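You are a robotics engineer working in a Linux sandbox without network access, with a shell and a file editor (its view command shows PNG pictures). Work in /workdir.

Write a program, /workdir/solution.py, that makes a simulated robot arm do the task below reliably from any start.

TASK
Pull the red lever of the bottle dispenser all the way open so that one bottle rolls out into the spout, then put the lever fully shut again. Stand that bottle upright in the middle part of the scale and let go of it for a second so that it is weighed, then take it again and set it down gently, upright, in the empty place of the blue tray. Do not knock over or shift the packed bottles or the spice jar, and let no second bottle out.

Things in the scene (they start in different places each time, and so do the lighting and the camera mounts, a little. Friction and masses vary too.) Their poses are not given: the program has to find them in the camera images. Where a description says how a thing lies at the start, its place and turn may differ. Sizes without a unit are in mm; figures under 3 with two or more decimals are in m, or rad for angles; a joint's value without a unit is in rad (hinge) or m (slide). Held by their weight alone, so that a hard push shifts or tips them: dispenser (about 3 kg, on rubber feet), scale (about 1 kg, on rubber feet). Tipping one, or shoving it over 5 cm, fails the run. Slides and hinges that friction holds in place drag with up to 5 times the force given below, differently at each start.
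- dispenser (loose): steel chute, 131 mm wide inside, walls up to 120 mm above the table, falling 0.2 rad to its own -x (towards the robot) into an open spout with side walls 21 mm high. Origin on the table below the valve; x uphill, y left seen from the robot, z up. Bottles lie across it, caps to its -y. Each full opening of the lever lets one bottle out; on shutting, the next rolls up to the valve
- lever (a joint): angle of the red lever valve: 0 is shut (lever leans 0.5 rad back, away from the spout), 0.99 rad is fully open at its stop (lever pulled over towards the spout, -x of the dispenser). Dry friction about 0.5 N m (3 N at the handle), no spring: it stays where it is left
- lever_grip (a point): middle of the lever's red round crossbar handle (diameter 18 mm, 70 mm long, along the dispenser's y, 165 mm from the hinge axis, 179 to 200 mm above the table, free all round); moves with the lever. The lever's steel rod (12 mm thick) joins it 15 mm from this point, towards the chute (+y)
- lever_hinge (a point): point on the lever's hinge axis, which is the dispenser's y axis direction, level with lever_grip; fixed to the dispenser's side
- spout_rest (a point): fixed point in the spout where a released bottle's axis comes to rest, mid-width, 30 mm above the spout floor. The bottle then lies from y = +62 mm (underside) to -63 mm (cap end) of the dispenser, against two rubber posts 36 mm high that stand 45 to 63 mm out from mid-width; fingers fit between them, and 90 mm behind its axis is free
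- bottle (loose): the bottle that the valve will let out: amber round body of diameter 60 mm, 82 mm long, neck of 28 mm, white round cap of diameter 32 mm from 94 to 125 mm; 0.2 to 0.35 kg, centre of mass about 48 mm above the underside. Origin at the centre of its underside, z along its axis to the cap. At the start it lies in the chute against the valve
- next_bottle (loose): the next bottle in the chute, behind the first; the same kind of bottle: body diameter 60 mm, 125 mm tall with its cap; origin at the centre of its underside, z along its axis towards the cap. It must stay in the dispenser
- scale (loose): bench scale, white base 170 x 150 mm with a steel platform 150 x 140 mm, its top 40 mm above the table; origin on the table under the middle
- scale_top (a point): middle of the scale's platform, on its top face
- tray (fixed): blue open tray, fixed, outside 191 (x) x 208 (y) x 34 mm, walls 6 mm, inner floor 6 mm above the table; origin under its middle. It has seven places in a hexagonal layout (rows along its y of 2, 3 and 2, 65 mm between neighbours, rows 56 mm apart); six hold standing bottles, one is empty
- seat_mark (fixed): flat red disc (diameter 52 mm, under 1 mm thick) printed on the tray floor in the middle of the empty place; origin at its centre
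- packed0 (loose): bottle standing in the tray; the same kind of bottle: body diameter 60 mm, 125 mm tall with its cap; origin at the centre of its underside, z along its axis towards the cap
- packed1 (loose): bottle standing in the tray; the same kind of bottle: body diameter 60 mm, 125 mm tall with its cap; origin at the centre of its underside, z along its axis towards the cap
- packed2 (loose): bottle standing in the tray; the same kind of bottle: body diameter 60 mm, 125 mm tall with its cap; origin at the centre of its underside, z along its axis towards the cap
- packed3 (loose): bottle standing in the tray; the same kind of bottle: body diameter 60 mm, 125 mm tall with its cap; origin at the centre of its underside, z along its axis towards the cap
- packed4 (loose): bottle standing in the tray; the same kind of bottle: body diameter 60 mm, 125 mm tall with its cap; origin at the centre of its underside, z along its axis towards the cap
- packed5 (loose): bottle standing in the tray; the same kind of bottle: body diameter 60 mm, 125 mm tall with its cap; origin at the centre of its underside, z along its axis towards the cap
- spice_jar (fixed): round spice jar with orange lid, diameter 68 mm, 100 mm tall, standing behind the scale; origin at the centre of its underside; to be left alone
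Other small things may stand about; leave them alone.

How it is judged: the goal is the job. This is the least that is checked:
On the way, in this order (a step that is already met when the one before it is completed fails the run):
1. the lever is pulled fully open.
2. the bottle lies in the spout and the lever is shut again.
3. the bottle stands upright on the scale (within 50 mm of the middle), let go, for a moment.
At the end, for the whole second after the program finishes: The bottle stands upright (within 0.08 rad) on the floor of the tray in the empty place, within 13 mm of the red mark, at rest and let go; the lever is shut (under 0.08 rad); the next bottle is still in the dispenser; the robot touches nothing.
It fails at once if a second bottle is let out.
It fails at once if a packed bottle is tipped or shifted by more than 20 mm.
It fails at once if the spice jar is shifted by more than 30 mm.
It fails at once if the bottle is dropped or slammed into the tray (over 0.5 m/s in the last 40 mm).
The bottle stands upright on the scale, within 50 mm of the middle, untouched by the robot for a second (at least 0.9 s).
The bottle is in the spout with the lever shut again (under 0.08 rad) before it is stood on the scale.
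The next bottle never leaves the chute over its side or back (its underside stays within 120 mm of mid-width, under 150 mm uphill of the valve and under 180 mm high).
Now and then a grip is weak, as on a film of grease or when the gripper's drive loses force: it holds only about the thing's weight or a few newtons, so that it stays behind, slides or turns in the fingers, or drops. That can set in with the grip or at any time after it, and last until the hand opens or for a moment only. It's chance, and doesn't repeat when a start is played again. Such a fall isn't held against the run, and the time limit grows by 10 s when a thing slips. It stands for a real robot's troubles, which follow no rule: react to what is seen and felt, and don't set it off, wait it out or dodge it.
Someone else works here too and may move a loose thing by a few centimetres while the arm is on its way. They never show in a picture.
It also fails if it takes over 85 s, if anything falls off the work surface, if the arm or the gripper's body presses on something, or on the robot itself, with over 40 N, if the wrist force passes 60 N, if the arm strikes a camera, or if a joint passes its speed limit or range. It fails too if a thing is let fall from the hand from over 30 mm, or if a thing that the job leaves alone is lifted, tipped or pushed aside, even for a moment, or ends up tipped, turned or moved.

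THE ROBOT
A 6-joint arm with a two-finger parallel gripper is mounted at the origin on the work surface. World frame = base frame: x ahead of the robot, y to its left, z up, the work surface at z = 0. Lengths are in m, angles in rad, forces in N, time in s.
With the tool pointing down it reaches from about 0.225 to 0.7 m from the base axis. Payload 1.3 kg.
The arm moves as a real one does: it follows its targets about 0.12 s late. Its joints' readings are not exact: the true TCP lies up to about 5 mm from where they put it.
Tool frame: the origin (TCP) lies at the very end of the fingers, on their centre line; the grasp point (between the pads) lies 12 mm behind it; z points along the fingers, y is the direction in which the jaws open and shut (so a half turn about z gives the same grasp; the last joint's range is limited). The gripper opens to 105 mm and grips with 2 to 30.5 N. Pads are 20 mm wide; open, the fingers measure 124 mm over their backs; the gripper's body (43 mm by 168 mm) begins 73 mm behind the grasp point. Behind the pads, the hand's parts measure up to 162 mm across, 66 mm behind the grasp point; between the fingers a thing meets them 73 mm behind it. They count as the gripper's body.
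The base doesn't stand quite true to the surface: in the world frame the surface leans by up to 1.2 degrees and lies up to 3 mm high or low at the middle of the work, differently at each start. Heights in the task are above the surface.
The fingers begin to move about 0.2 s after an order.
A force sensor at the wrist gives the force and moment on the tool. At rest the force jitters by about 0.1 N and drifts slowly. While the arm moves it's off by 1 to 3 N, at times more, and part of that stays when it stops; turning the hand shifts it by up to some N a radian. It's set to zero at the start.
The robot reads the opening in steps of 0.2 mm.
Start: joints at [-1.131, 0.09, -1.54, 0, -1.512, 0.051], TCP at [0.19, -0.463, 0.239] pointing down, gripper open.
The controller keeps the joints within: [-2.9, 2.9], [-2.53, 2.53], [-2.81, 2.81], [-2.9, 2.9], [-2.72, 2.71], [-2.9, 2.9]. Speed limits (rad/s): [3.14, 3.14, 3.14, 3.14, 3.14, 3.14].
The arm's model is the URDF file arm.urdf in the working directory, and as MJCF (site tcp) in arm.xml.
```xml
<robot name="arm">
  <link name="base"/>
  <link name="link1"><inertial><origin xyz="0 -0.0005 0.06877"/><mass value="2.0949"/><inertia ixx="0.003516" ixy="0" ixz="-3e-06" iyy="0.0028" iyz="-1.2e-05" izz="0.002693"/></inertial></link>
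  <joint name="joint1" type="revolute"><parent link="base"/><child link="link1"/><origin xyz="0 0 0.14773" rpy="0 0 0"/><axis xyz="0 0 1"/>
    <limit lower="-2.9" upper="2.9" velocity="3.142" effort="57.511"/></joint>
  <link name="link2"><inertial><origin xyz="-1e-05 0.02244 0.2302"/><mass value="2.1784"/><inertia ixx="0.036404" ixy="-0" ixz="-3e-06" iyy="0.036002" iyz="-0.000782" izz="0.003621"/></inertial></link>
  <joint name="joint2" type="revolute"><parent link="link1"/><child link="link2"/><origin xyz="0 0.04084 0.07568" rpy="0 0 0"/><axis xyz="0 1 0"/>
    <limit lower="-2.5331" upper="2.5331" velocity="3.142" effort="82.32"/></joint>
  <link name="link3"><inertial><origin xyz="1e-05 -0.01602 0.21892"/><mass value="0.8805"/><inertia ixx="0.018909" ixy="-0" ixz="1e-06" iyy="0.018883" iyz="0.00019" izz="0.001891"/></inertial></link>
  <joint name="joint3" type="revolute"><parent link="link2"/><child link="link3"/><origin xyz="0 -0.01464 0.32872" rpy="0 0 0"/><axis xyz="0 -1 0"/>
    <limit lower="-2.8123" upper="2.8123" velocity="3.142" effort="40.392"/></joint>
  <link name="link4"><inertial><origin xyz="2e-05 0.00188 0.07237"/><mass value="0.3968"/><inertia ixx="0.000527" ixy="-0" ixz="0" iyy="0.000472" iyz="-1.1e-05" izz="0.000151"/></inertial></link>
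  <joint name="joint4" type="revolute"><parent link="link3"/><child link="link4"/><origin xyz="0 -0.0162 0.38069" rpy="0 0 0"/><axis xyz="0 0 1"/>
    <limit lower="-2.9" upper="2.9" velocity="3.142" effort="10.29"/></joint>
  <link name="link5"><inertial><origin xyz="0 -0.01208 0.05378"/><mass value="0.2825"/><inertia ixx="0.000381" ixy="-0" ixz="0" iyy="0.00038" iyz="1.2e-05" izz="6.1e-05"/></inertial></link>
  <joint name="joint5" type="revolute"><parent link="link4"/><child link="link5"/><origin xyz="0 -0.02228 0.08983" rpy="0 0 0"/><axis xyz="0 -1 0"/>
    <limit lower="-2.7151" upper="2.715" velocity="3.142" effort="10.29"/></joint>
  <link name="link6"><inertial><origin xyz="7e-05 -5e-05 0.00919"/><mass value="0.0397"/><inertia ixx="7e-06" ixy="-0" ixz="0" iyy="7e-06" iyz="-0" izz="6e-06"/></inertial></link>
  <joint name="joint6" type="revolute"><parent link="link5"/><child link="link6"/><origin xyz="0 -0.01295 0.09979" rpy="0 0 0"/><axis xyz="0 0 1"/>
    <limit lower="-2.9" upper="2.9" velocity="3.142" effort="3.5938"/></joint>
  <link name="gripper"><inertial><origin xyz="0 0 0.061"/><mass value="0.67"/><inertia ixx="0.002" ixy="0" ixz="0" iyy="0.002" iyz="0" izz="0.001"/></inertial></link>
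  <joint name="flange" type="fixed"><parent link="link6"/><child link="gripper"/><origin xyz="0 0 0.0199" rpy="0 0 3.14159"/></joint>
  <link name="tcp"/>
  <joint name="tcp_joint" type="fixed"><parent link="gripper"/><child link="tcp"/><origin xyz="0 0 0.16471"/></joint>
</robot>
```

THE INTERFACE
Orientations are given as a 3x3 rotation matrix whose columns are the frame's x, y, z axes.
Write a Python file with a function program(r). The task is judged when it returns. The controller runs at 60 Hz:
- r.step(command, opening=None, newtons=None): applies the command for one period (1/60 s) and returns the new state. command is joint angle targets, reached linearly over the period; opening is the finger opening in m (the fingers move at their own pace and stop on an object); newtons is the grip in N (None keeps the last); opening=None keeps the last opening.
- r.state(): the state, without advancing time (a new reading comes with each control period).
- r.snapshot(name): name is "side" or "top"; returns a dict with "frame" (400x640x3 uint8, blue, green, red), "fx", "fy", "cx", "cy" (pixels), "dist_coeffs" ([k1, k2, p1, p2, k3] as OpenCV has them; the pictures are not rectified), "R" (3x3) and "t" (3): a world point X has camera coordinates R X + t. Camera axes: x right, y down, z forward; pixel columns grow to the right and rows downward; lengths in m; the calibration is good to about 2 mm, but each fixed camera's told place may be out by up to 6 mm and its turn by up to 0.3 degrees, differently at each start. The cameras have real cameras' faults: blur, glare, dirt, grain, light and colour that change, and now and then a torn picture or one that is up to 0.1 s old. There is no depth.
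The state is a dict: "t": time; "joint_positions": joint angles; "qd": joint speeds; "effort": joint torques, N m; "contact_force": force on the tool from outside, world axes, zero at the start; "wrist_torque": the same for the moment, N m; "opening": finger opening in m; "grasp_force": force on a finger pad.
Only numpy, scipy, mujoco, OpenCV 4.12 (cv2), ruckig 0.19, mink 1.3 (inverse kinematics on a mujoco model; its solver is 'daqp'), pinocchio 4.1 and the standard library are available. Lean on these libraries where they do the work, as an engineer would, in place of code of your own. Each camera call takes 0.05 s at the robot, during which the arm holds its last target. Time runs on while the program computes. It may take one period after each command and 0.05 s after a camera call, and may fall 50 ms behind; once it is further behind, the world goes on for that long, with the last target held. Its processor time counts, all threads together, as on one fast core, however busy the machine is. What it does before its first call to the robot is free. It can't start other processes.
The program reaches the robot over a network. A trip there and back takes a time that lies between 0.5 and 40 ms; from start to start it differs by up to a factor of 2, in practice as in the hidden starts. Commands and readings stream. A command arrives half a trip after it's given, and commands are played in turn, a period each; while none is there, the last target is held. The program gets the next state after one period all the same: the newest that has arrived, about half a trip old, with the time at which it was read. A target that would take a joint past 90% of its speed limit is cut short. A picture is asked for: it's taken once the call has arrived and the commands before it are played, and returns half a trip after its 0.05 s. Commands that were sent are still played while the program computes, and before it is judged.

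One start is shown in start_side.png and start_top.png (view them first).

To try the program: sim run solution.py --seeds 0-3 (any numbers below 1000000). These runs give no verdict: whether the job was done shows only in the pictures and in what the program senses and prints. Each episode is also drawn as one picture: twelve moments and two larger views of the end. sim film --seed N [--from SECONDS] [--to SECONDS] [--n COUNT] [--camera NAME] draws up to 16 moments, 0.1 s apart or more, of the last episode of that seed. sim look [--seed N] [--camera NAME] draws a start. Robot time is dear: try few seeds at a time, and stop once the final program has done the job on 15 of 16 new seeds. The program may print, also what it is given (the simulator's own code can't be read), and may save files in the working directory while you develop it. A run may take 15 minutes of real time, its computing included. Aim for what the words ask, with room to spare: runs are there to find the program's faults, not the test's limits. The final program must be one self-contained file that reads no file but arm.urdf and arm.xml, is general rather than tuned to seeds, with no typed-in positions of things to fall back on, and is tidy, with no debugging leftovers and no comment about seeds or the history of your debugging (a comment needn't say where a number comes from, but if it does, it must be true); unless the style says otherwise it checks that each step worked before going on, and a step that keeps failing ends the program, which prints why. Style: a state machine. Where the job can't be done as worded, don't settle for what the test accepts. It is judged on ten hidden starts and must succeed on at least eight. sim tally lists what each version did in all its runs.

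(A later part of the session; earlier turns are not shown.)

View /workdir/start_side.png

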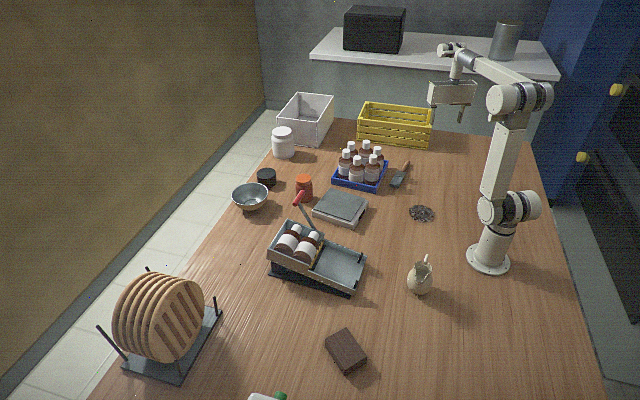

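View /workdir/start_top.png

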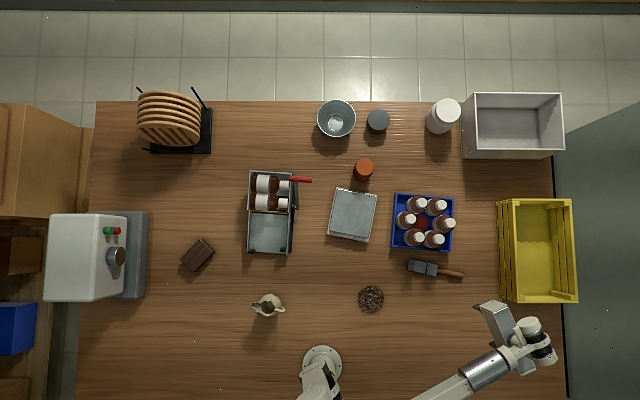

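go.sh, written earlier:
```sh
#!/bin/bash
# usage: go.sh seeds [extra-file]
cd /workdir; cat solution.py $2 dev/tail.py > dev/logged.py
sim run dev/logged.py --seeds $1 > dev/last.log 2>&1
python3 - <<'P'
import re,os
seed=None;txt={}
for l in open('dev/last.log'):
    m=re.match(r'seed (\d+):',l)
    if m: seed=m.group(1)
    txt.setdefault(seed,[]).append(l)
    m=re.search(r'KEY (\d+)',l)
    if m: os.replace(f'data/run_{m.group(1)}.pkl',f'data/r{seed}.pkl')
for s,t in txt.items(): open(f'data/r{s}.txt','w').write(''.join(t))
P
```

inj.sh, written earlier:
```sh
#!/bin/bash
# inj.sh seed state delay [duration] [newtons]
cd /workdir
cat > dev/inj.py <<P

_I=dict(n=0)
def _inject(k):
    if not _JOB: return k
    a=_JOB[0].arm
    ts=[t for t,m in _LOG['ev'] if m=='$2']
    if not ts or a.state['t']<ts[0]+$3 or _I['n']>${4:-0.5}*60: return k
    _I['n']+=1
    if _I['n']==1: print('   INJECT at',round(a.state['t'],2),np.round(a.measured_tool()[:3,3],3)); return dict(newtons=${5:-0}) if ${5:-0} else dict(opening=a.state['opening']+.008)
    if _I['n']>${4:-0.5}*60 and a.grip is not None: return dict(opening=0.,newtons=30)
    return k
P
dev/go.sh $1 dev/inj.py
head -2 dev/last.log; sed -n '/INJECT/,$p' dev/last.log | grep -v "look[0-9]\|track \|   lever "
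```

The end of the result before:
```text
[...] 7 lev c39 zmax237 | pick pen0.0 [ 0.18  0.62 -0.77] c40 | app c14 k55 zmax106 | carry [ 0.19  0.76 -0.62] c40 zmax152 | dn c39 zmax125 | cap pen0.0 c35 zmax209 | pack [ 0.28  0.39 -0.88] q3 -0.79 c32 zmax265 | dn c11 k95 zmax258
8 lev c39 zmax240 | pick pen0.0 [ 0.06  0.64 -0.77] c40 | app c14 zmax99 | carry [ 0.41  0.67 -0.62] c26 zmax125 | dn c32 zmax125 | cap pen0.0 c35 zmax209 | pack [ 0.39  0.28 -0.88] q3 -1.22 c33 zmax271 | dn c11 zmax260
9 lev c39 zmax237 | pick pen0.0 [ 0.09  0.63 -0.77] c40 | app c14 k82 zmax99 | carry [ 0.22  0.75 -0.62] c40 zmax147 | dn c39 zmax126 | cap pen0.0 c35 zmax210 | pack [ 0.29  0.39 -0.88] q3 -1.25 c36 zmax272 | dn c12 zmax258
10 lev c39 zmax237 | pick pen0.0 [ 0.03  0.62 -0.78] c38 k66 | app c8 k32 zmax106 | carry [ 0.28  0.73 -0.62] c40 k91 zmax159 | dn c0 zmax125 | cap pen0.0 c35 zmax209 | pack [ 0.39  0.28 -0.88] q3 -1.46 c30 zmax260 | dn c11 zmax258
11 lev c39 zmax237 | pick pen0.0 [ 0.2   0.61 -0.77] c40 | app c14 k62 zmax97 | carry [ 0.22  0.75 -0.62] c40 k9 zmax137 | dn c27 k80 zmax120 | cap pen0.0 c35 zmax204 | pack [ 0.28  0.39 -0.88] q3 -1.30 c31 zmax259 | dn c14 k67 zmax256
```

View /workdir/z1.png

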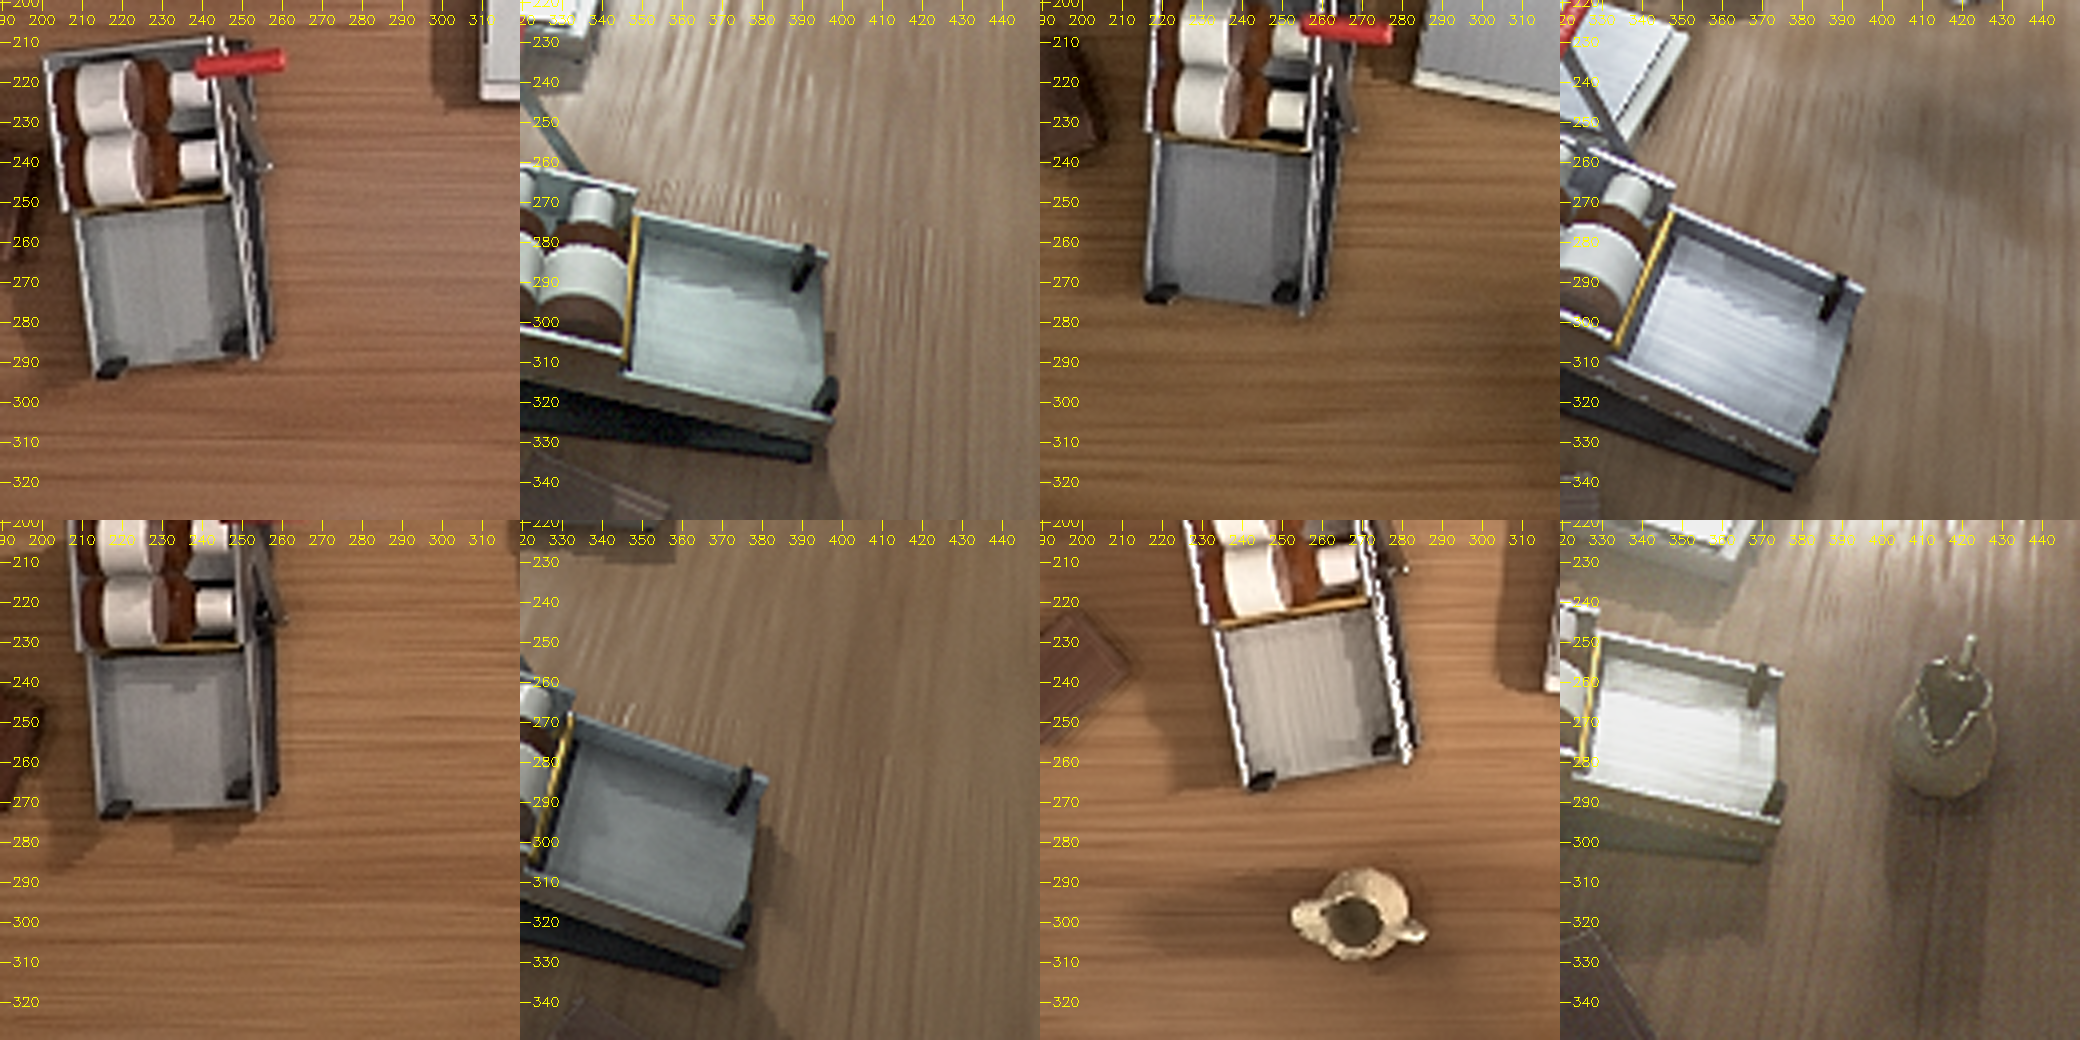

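```bash
cd /workdir; cat > dev/t15.py <<'E'
exec(open('dev/t14.py').read().split('def safe')[0])
f=mujoco.mj_geomDistance;seen=[];N=[0]
def g(m,d,a,b,dm,ft):
    v=f(m,d,a,b,dm,ft);N[0]+=1
    if v<=0 and len(seen)<14:
        ft=np.zeros(6);seen.append(1)
        print(m.body(m.geom_bodyid[a]).name,m.geom_type[a],m.body(m.geom_bodyid[b]).name,m.geom_type[b],m.geom_size[b],'dm',round(dm,4),'v',v,'swap',round(f(m,d,b,a,dm,None),4),'big',round(f(m,d,a,b,1.,None),4))
    return v
mujoco.mj_geomDistance=g
for i in (128,100,104):
    try: one(i)
    except TypeError: pass
    print(i,N);seen.clear()
print(Scene().model.opt.ccd_tolerance,Scene().model.opt.ccd_iterations)
E
python3 dev/t15.py
```

```text
tray 6 dispenser 6 [0.1325 0.075  0.003 ] dm 0.01 v -0.0022500000000000003 swap -0.0023 big -0.0023
tray 6 dispenser 6 [0.1325 0.075  0.003 ] dm 0.01 v -0.009750000000000003 swap -0.0098 big -0.0098
tray 6 dispenser 6 [0.1325 0.075  0.003 ] dm 0.01 v -0.009750000000000003 swap -0.0098 big -0.0098
packed0 5 lever 5 [0.006 0.08  0.   ] dm 0.01 v -0.010443392523398 swap -0.0104 big -0.0104
packed0 5 lever 5 [0.006 0.08  0.   ] dm 0.01 v -0.010743403279822946 swap -0.0107 big -0.0107
packed1 5 dispenser 6 [0.142 0.066 0.002] dm 0.01 v -0.042932341846838896 swap -0.0429 big -0.0429
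packed1 5 dispenser 6 [0.066  0.0025 0.024 ] dm 0.01 v -0.016624155094314953 swap -0.0166 big -0.0166
packed1 5 dispenser 6 [0.076  0.0025 0.0125] dm 0.01 v -0.0057954808743178815 swap -0.0058 big -0.0058
packed1 5 dispenser 6 [0.1325 0.075  0.003 ] dm 0.01 v -0.0037499999999999964 swap -0.0037 big -0.0037
packed1 5 bottle 5 [0.018 0.007 0.   ] dm 0.01 v -0.010375844040001721 swap -0.0104 big -0.0104
packed1 5 bottle 5 [0.016 0.015 0.   ] dm 0.01 v -0.01853089104485325 swap -0.0185 big -0.0185
packed1 5 dispenser 6 [0.142 0.066 0.002] dm 0.01 v -0.02339061150195905 swap -0.0234 big -0.0234
packed1 5 dispenser 6 [0.066  0.0025 0.024 ] dm 0.01 v -0.016924154577567657 swap -0.0169 big -0.0169
packed1 5 dispenser 6 [0.076  0.0025 0.0125] dm 0.01 v -0.006095330425479198 swap -0.0061 big -0.0061
128 [9502]
gripper 6 dispenser 6 [0.142 0.066 0.002] dm 0.01 v 0.0 swap 0.0 big 0.0
gripper 6 dispenser 6 [0.142 0.066 0.002] dm 0.01 v -0.003936941715104967 swap -0.0039 big -0.0039
gripper 6 dispenser 6 [0.142 0.066 0.002] dm 0.01 v -0.003936941715105149 swap -0.0039 big -0.0039
gripper 6 dispenser 6 [0.142 0.066 0.002] dm 0.01 v -0.00901708846501201 swap -0.009 big -0.009
gripper 6 dispenser 6 [0.142 0.066 0.002] dm 0.01 v -0.009017088465012207 swap -0.009 big -0.009
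gripper 6 dispenser 6 [0.066  0.0025 0.024 ] dm 0.01 v -0.004460439172503045 swap -0.0045 big -0.0045
gripper 6 dispenser 6 [0.076  0.0025 0.0125] dm 0.01 v 0.0 swap 0.0 big 0.0
gripper 6 dispenser 6 [0.142 0.066 0.002] dm 0.01 v -0.013429642014226318 swap -0.0134 big -0.0134
gripper 6 dispenser 6 [0.066  0.0025 0.024 ] dm 0.01 v -0.004460439172502749 swap -0.0045 big -0.0045
gripper 6 dispenser 6 [0.076  0.0025 0.0125] dm 0.01 v 0.0 swap 0.0 big 0.0
gripper 6 dispenser 6 [0.142 0.066 0.002] dm 0.01 v -0.013429642014225984 swap -0.0134 big -0.0134
gripper 6 dispenser 6 [0.142 0.066 0.002] dm 0.0331 v 0.0 swap 0.0 big 0.0
100 [21142]
gripper 6 dispenser 6 [0.142 0.066 0.002] dm 0.01 v 0.0 swap 0.0 big 0.0
gripper 6 dispenser 6 [0.142 0.066 0.002] dm 0.01 v -0.003936941732773771 swap -0.0039 big -0.0039
gripper 6 dispenser 6 [0.142 0.066 0.002] dm 0.01 v -0.0039369417327741 swap -0.0039 big -0.0039
gripper 6 dispenser 6 [0.142 0.066 0.002] dm 0.01 v -0.009017088477632464 swap -0.009 big -0.009
gripper 6 dispenser 6 [0.142 0.066 0.002] dm 0.01 v -0.009017088477632546 swap -0.009 big -0.009
gripper 6 dispenser 6 [0.066  0.0025 0.024 ] dm 0.01 v -0.004460439187446745 swap -0.0045 big -0.0045
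gripper 6 dispenser 6 [0.142 0.066 0.002] dm 0.01 v -0.013429642024007963 swap -0.0134 big -0.0134
gripper 6 dispenser 6 [0.066  0.0025 0.024 ] dm 0.01 v -0.004460439187446898 swap -0.0045 big -0.0045
gripper 6 dispenser 6 [0.142 0.066 0.002] dm 0.01 v -0.013429642024007902 swap -0.0134 big -0.0134
gripper 6 scale 6 [0.075 0.07  0.003] dm 0.05 v 0.0 swap 0.0 big 0.0
104 [33237]
1e-06 35
```

```bash
cd /workdir && wc -l solution.py && sed -n 1,480p solution.py
```

```bash
cd /workdir && sed -n 480,900p solution.py
```

```bash
cd /workdir && sed -n 900,1400p solution.py
```

```bash
cd /workdir && cat dev/t14.py dev/ed.py dev/go.sh dev/inj.sh dev/tail.py; ls dev data | head -150
```

```text
1373 solution.py
"""Let one bottle out of the dispenser, weigh it and pack it into the tray.

Scene   a MuJoCo model of the arm and the things: what hides what, what is in the way.
Eyes    fit that model to both cameras' pictures; the hand serves as calibration mark.
Arm     plans with mink, times its paths with ruckig and guards them by force.
Job     the state machine.

Poses are 4x4 matrices. Lengths are in m, but for the tables of shapes, which are in mm.
"""
import collections
import contextlib
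import itertools

import cv2
import mink
import mujoco
import numpy as np
from ruckig import InputParameter, Ruckig, Trajectory
from scipy import ndimage
from scipy.interpolate import PchipInterpolator
from scipy.spatial import cKDTree
from scipy.spatial.transform import Rotation, Slerp

cv2.setNumThreads(1)

DT = 1 / 60
X, Y, Z = np.eye(3)

# The hand.
GRASP_DEPTH = 0.012
FULL_GRIP = 30.0

# The bottle; heights run along its axis from the underside.
BODY_RADIUS, CAP_RADIUS, BOTTLE_LENGTH = 0.030, 0.016, 0.125
BODY_HOLD = 0.054       # a little above the centre of mass, so that it hangs the right way up
CAP_HOLD = 0.111

# The dispenser, in its own frame.
SLOPE = 0.2
HINGE = np.array([0.0, -0.107, 0.035])
LEVER_LENGTH, LEVER_LEAN, LEVER_OPEN = 0.165, 0.5, 0.99
HANDLE_RADIUS = 0.009
# Where along the chute a bottle's axis comes to lie.
AT_VALVE, BEHIND_FIRST, HELD_BACK, IN_SPOUT = 0.018, 0.077, 0.051, -0.123

# The scale and the tray, in their own frames.
SCALE_TOP, TRAY_FLOOR, TRAY_RIM = 0.040, 0.006, 0.034
PLACES = [np.array([row * 0.0563, column * 0.065, TRAY_FLOOR])
          for row, columns in ((-1, (-0.5, 0.5)), (0, (-1, 0, 1)), (1, (-0.5, 0.5)))
          for column in columns]
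PACKED = [f"packed{i}" for i in range(6)]
BOTTLES = ["bottle", "next_bottle"] + PACKED

CLUTTER_HEIGHT = 0.12       # allowed for the spice jar and whatever else stands about


class Failure(Exception):
    """The job cannot go on; the message says why."""


# ---------------------------------------------------------------- geometry

def unit(v):
    return v / np.linalg.norm(v, axis=-1, keepdims=True)


def pose(position=(0, 0, 0), turn=(0, 0, 0)):
    """The pose with the given position and rotation vector."""
    T = np.eye(4)
    T[:3, :3] = Rotation.from_rotvec(np.array(turn, float)).as_matrix()
    T[:3, 3] = position
    return T


def frame(position, z, y):
    """The pose whose z axis is z and whose y axis is as near to y as can be."""
    T = pose(position)
    x = unit(np.cross(y, z))
    T[:3, :3] = np.column_stack([x, np.cross(unit(z), x), unit(z)])
    return T


def apply(T, points):
    return np.asarray(points) @ T[:3, :3].T + T[:3, 3]


def within(A, B):
    """Pose B in the frame of pose A."""
    return np.linalg.solve(A, B)


def raised(T, height):
    return pose(height * Z) @ T


def backed_off(T, distance):
    return T @ pose(-distance * Z)


def displacement(A, B):
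    """How far a bottle's underside or cap lies from one pose to the other."""
    ends = [0 * Z, BOTTLE_LENGTH * Z]
    return np.linalg.norm(apply(A, ends) - apply(B, ends), axis=1).max()


def is_upright(T):
    return T[2, 2] > np.cos(0.12)


CHUTE = pose((0, 0, HINGE[2]), -SLOPE * Y)


def in_chute(along):
    """The pose, in the dispenser's frame, of a bottle that lies across the chute."""
    return CHUTE @ pose((along, 0.062, 0.043), np.pi / 2 * X)


def lever_frame(angle):
    """The lever's pose in the dispenser's frame; its z axis runs from hinge to handle."""
    return pose(HINGE, (LEVER_LEAN - angle) * Y)


# ---------------------------------------------------------------- the scene model

def box(x, y, z, base=np.eye(4), marked=True):
    """A box given by its ranges. The edges of marked shapes are sought in the pictures."""
    ranges = np.array([x, y, z]) / 1000
    return (mujoco.mjtGeom.mjGEOM_BOX, np.ptp(ranges, axis=1) / 2,
            base @ pose(ranges.mean(axis=1)), marked)


def rod(start, end, radius, marked=True):
    """A cylinder given by its ends and its radius."""
    start, end = np.array(start) / 1000, np.array(end) / 1000
    return (mujoco.mjtGeom.mjGEOM_CYLINDER, [radius / 1000, np.linalg.norm(end - start) / 2, 0],
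            frame((start + end) / 2, end - start, X), marked)


def drum(bottom, top, radius, marked=True):
    return rod((0, 0, bottom), (0, 0, top), radius, marked)


LINK_SHAPES = {
    "link1": [drum(-148, 120, 55, marked=False)],
    "link2": [rod((0, 20, -40), (0, 20, 370), 55, marked=False)],
    "link3": [rod((0, -16, -40), (0, -16, 385), 30, marked=False)],
    "link4": [drum(0, 70, 24, marked=False), rod((0, -58, 90), (0, 38, 90), 26, marked=False)],
    "link5": [rod((0, -13, 0), (0, -13, 120), 22, marked=False)],
    "gripper": [box((-21.2, 21.2), (-84, 84), (0, 72)),
                box((-20, 20), (-81, 81), (72, 80), marked=False),
                box((-10, 10), (-81, 81), (80, 87), marked=False)],
}
FINGER = box((-10, 10), (-4.5, 4.5), (87, 164.7), marked=False)
BOTTLE_SHAPES = [drum(0, 81, 30), drum(20, 61, 30.3), drum(81, 95, 18, marked=False), drum(95, 125, 16)]
THING_SHAPES = {
    "table": [box((-300, 1200), (-1000, 1000), (-50, 0), marked=False)],
    "dispenser": [box((-164, 120), (-66, 66), (9, 13), CHUTE),
                  box((116, 120), (-66, 66), (9, 57), CHUTE),
                  box((-12, 120), (66, 71), (9, 57), CHUTE),
                  box((-12, 120), (-71, -66), (9, 57), CHUTE),
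                  box((-164, -12), (66, 71), (9, 34), CHUTE),
                  box((-164, -12), (-71, -66), (9, 34), CHUTE),
                  box((-161, -153), (45, 63), (13, 49), CHUTE),
                  box((-147, -139), (-63, -45), (13, 49), CHUTE),
                  box((-160, 105), (-75, 75), (0, 6), marked=False)],
    "lever": [rod((0, -35, 165), (0, 35, 165), 9), rod((0, 15, 0), (0, 15, 160), 6)],
    "scale": [box((-90, 80), (-75, 75), (2, 32)), box((-75, 75), (-70, 70), (34, 40))],
    "tray": [box((-95.5, 95.5), (-104, 104), (0, 6), marked=False),
             box((-95.5, 95.5), (98, 104), (0, 34)), box((-95.5, 95.5), (-104, -98), (0, 34)),
             box((89.5, 95.5), (-104, 104), (0, 34)), box((-95.5, -89.5), (-104, 104), (0, 34))],
    **{name: BOTTLE_SHAPES for name in BOTTLES},
}
NOWHERE = pose((0, 0, -2))


def bottle_skin():
    """Points on a bottle, their normals, and their tones: 1 for white and -1 for amber."""
    rings = [  # height, radius, elevation of the normal, tone
        (0, 18, -90, -1), (10, 30, 0, -1), (31, 30.5, 0, 1), (50, 30.5, 0, 1), (71, 30, 0, -1),
        (86, 24, 50, -1), (103, 16, 0, 1), (117, 16, 0, 1), (125, 8, 90, 1)]
    angles = np.linspace(0, 2 * np.pi, 11, endpoint=False)
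    spokes = np.outer(np.cos(angles), X) + np.outer(np.sin(angles), Y)
    points = [(height * Z + radius * spokes) / 1000 for height, radius, _, _ in rings]
    normals = [np.sin(up) * Z + np.cos(up) * spokes for up in np.radians([ring[2] for ring in rings])]
    return np.concatenate(points), np.concatenate(normals), np.repeat([r[3] for r in rings], len(angles))


BOTTLE_SKIN = bottle_skin()


class Scene:
    """What is believed about the world."""

    THINGS, ARM, UNSEEN = range(3)      # MuJoCo geom groups

    def __init__(self):
        spec = mujoco.MjSpec.from_file("arm.xml")
        for name, shapes in LINK_SHAPES.items():
            self._add(spec.body(name), shapes, self.ARM)
        self._add(spec.body("gripper"), [FINGER, FINGER], self.ARM)
        for name, shapes in THING_SHAPES.items():
            self._add(spec.worldbody.add_body(name=name, mocap=True), shapes, self.THINGS)
        self.model = spec.compile()
        self.data = mujoco.MjData(self.model)
        self.fingers = self.geoms("gripper")[-2:]
        self.clutter = cKDTree(np.empty((0, 2)))    # spots on the table where other things stand
        self.poses = {}
        for name in THING_SHAPES:
            self.put(name, NOWHERE)

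    @staticmethod
    def _add(body, shapes, group):
        for kind, size, T, marked in shapes:
            body.add_geom(type=kind, size=size, pos=T[:3, 3], group=group, priority=int(marked),
                          quat=Rotation.from_matrix(T[:3, :3]).as_quat(scalar_first=True))

    def __getitem__(self, name):
        return self.poses[name]

    def geoms(self, *names):
        return np.flatnonzero(np.isin(self.model.geom_bodyid, [self.model.body(n).id for n in names]))

    def put(self, name, T):
        self.poses[name] = T
        body = self.model.body(name).mocapid[0]
        self.data.mocap_pos[body] = T[:3, 3]
        mujoco.mju_mat2Quat(self.data.mocap_quat[body], T[:3, :3].ravel())
        mujoco.mj_kinematics(self.model, self.data)

    def move(self, names, motion):
        for name in names:
            self.put(name, motion @ self[name])

    def put_arm(self, q, opening, grip=None):
        """`grip` is the pose of the bottle in the tool's frame, if it is held."""
        self.data.qpos[:] = q
        self.model.geom_pos[self.fingers, 1] = np.array([1, -1]) * (opening / 2 + FINGER[1][1])
        mujoco.mj_kinematics(self.model, self.data)
        site = self.data.site("tcp")
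        self.poses["gripper"] = tool = np.eye(4)
        tool[:3, :3], tool[:3, 3] = site.xmat.reshape(3, 3), site.xpos
        if grip is not None:
            self.put("bottle", tool @ grip)

    @contextlib.contextmanager
    def alone(self, names):
        """Lets rays pass through everything but the named things."""
        groups = self.model.geom_group.copy()
        self.model.geom_group[:] = self.UNSEEN
        self.model.geom_group[self.geoms(*names)] = self.THINGS
        yield
        self.model.geom_group[:] = groups

    def _ranges(self, origin, directions, groups):
        """How far each ray runs before it meets something."""
        mujoco.mj_comPos(self.model, self.data)
        hit, distance = np.zeros(len(directions), np.int32), np.zeros(len(directions))
        mujoco.mj_multiRay(self.model, self.data, origin, directions.ravel(),
                           np.isin(range(6), groups).astype(np.uint8), True, -1,
                           hit, distance, None, len(directions), 10.0)
        return np.where(hit < 0, np.inf, distance)

    def in_sight(self, eye, points):
        rays = points - eye
        return (self._ranges(eye, unit(rays), [self.THINGS, self.ARM])
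                > np.linalg.norm(rays, axis=1) - 0.002)

    def bare(self, points):
        """Whether nothing stands on each of the points."""
        sky = points.mean(axis=0) + 5 * Z
        rays = points - sky
        return self._ranges(sky, unit(rays), [self.THINGS]) > np.linalg.norm(rays, axis=1) - 0.02

    def outline(self, names, eye, spacing=0.005):
        """Points and tangents of the named things' edges, as far as they are seen from `eye`."""
        points, tangents = [], []

        def line(start, end):
            count = round(np.linalg.norm(end - start) / spacing)
            points.append(start + np.outer(np.arange(count) + 0.5, end - start) / max(count, 1))
            tangents.append(np.tile(unit(end - start), (count, 1)))

        for geom in self.geoms(*names):
            if not self.model.geom_priority[geom]:
                continue
            centre, size = self.data.geom_xpos[geom], self.model.geom_size[geom]
            axes = self.data.geom_xmat[geom].reshape(3, 3).T
            if self.model.geom_type[geom] == mujoco.mjtGeom.mjGEOM_BOX:
                half = axes * size[:, None]
                for k, i, j in itertools.product(range(3), (-1, 1), (-1, 1)):
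                    middle = centre + i * half[k - 1] + j * half[k - 2]
                    line(middle - half[k], middle + half[k])
            else:
                half = axes[2] * size[1]
                flank = size[0] * unit(np.cross(axes[2], eye - centre))
                angles = np.linspace(0, 2 * np.pi, round(2 * np.pi * size[0] / spacing), endpoint=False)
                spokes = np.outer(np.cos(angles), axes[0]) + np.outer(np.sin(angles), axes[1])
                for sign in (-1, 1):
                    line(centre + sign * flank - half, centre + sign * flank + half)
                    points.append(centre + sign * half + size[0] * spokes)
                    tangents.append(np.cross(axes[2], spokes))
        points, tangents = np.concatenate(points), np.concatenate(tangents)
        seen = self.in_sight(eye, points)
        return points[seen], tangents[seen]

    def skin(self, name, eye):
        """Points and tones of a bottle's surface, as far as it faces `eye` and is seen."""
        points, normals, tones = BOTTLE_SKIN
        points = apply(self[name], points)
        facing = np.sum(normals @ self[name][:3, :3].T * unit(eye - points), axis=1) > 0.45
        seen = facing & self.in_sight(eye, points)
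        return points[seen], tones[seen]

    def has_room(self, names):
        """Whether the named things can be where they are put, without sticking in others."""
        others = self.geoms(*(name for name in THING_SHAPES if name not in names))
        return self.gap(self.geoms(*names), others, 0.01) > -0.008

    def clutter_gap(self, points):
        """How near the low ones of the points come to the other things, whose heights are not known."""
        low = points[points[:, 2] < self["table"][2, 3] + CLUTTER_HEIGHT]
        return self.clutter.query(low[:, :2])[0].min(initial=np.inf)

    def gap(self, movers, obstacles, enough):
        """The least distance between two sets of geoms, up to `enough`."""
        at, radius = self.data.geom_xpos, self.model.geom_rbound
        bound = (np.linalg.norm(at[movers, None] - at[obstacles], axis=2)
                 - radius[movers, None] - radius[obstacles])
        return min((mujoco.mj_geomDistance(self.model, self.data, movers[i], obstacles[j], enough, None)
                    for i, j in zip(*np.nonzero(bound < enough))), default=enough)


# ---------------------------------------------------------------- vision

def sample(image, pixels):
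    """The image's values at sub-pixel places of shape (poses, points, 2)."""
    return np.concatenate([cv2.remap(image, part, None, cv2.INTER_LINEAR)
                           for part in np.array_split(pixels, len(pixels) // 30000 + 1)])


class View:
    """What one camera sees: the median of three shots, as edge strengths and whiteness."""

    def __init__(self, shots, correction):
        shot = shots[0]
        self.R = np.array(shot["R"])
        self.eye = -self.R.T @ np.array(shot["t"]) + correction
        self.focus = np.array([shot["fx"], shot["fy"]], np.float32)
        self.centre = np.array([shot["cx"], shot["cy"]], np.float32)
        self.distortion = [float(k) for k in shot["dist_coeffs"]]
        a, b, c = (s["frame"] for s in shots)
        median = np.maximum(np.minimum(a, b), np.minimum(np.maximum(a, b), c))
        image = cv2.GaussianBlur(np.sqrt(median + np.float32(10)), None, 0.6)
        self.whiteness = cv2.transform(image, np.float32([[1, 1, -1]]))
        gx, gy = (cv2.Scharr(image, -1, *order, scale=1 / 32) for order in ((1, 0), (0, 1)))
        self.fine = cv2.merge([cv2.transform(product, np.float32([[1, 1, 1]]))
                               for product in (gx * gx, gx * gy, gy * gy)])
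        self.coarse = cv2.GaussianBlur(self.fine, None, 1.0)

    def pixels(self, points):
        camera = np.float32(points - self.eye) @ np.float32(self.R.T)
        x, y = camera[..., 0] / camera[..., 2], camera[..., 1] / camera[..., 2]
        k1, k2, p1, p2, k3 = self.distortion
        r2 = x * x + y * y
        radial = 1 + r2 * (k1 + r2 * (k2 + r2 * k3)) + 2 * (p1 * y + p2 * x)
        return np.stack([x * radial + p2 * r2, y * radial + p1 * r2], -1) * self.focus + self.centre

    def edge_strength(self, points, tangents, coarse):
        """For each point, from 0 to 1, how clearly an edge runs along its tangent."""
        pixels = self.pixels(points)
        u, v = np.moveaxis(self.pixels(points + 0.004 * tangents) - pixels, -1, 0)
        xx, xy, yy = np.moveaxis(sample(self.coarse if coarse else self.fine, pixels), -1, 0)
        across = (xx * v * v - 2 * xy * u * v + yy * u * u) / (u * u + v * v + 0.05)
        strength = np.sqrt(np.maximum(1.5 * across - 0.5 * (xx + yy), 0))
        return strength / (strength + 1.5)

    def tone_match(self, points, tones):
        """The correlation of the whiteness at the points with their tones, damped where it is faint."""
        white = sample(self.whiteness, self.pixels(points))
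        return white @ (tones - tones.mean()) / (len(tones) * tones.std() * np.hypot(white.std(axis=1), 0.7))


def ticks(reach, step):
    return np.arange(-round(reach / step), round(reach / step) + 1) * step


def grid(*values):
    return np.stack(np.meshgrid(*values, indexing="ij"), -1).reshape(-1, len(values))


Freedom = collections.namedtuple("Freedom", "twist reach step")


def slide(direction, reach=0.0, step=0.006):
    return Freedom(np.r_[direction, 0, 0, 0], reach, step)


def spin(axis, reach=0.0, step=0.07):
    return Freedom(np.r_[0, 0, 0, axis], reach, step)


class Fit:
    """Finds the rigid motion about `pivot` that best lays the named things on the pictures.

    The score is the mean edge strength along their outlines; for a single bottle,
    the match of its white and amber bands is added.
    """

    TONE_WEIGHT = 0.4

    def __init__(self, scene, views, names, pivot, freedoms):
        self.scene, self.pivot, self.freedoms = scene, pivot, freedoms
        self.twists = np.array([freedom.twist for freedom in freedoms])
        outlines = [(view, *scene.outline(names, view.eye)) for view in views]
        self.outlines = [outline for outline in outlines if len(outline[1]) > 20]
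        self.skins = []
        if len(names) == 1 and names[0] in BOTTLES:
            skins = [(view, *scene.skin(names[0], view.eye)) for view in views]
            self.skins = [skin for skin in skins if min(sum(skin[2] > 0), sum(skin[2] < 0)) > 3]

    def scores(self, weights, coarse=False, most=300, tones=True):
        twists = weights @ self.twists
        turns = Rotation.from_rotvec(twists[:, 3:]).as_matrix().transpose(0, 2, 1)

        def moved(points):
            return (points - self.pivot) @ turns + (self.pivot + twists[:, None, :3])

        def some(points):
            return np.linspace(0, len(points) - 1, min(most, len(points))).astype(int)

        edges = [view.edge_strength(moved(points[some(points)]), tangents[some(points)] @ turns, coarse)
                 for view, points, tangents in self.outlines]
        total = np.concatenate(edges, axis=1).mean(axis=1) if edges else np.zeros(len(weights))
        for view, points, expected in self.skins if tones else []:
            total = total + self.TONE_WEIGHT * view.tone_match(moved(points), expected) / len(self.skins)
        return total

    def _climb(self, weights, steps, tones):
        """Pattern search, to one step beyond each reach; returns the best score and its weights."""
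        limits = np.array([freedom.reach + freedom.step for freedom in self.freedoms])
        stencil = grid(*[(0, -step, step) for step in steps])
        stencil = stencil[np.count_nonzero(stencil, axis=1) <= 2]
        for _ in range(2):
            for _ in range(4):
                tried = np.clip(weights + stencil, -limits, limits)
                scores = self.scores(tried, tones=tones)
                weights = tried[scores.argmax()]
                if scores.argmax() == 0:
                    break
            stencil = stencil / 2
        return scores.max(), weights

    def search(self, bare_at=None):
        """The best score and motion. With `bare_at`, the pivot keeps to bare spots at that height."""
        steps = np.array([freedom.step for freedom in self.freedoms])
        tried = grid(*[ticks(freedom.reach, freedom.step) for freedom in self.freedoms])
        if bare_at is not None:
            spots = self.pivot + tried @ self.twists[:, :3]
            _, first, which = np.unique(spots[:, 0] + 1j * spots[:, 1], True, True)
            tried = tried[self.scene.bare(spots[first] * (1, 1, 0) + bare_at * Z)[which]]
            if not len(tried):
                return 0.0, pose()
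        if len(tried) > 600:
            tried = tried[np.argsort(-self.scores(tried, coarse=True, most=16))[:500]]
        scores = self.scores(tried, coarse=True, most=120)
        found = []
        while len(tried) and len(found) < 3:
            start = tried[scores.argmax()]
            found.append(self._climb(start, steps / 2, tones=True))
            others = (np.abs(tried - start) > 1.5 * steps).any(axis=1)
            tried, scores = tried[others], scores[others]
        # Glints on the glass bias the tones, so the edges alone have the last word.
        _, weights = self._climb(max(found, key=lambda f: f[0])[1], steps / 8, tones=False)
        twist = weights @ self.twists
        return self.scores(weights[None])[0], pose(self.pivot + twist[:3], twist[3:]) @ pose(-self.pivot)


class Eyes:
    """Keeps the scene in step with the pictures."""
```

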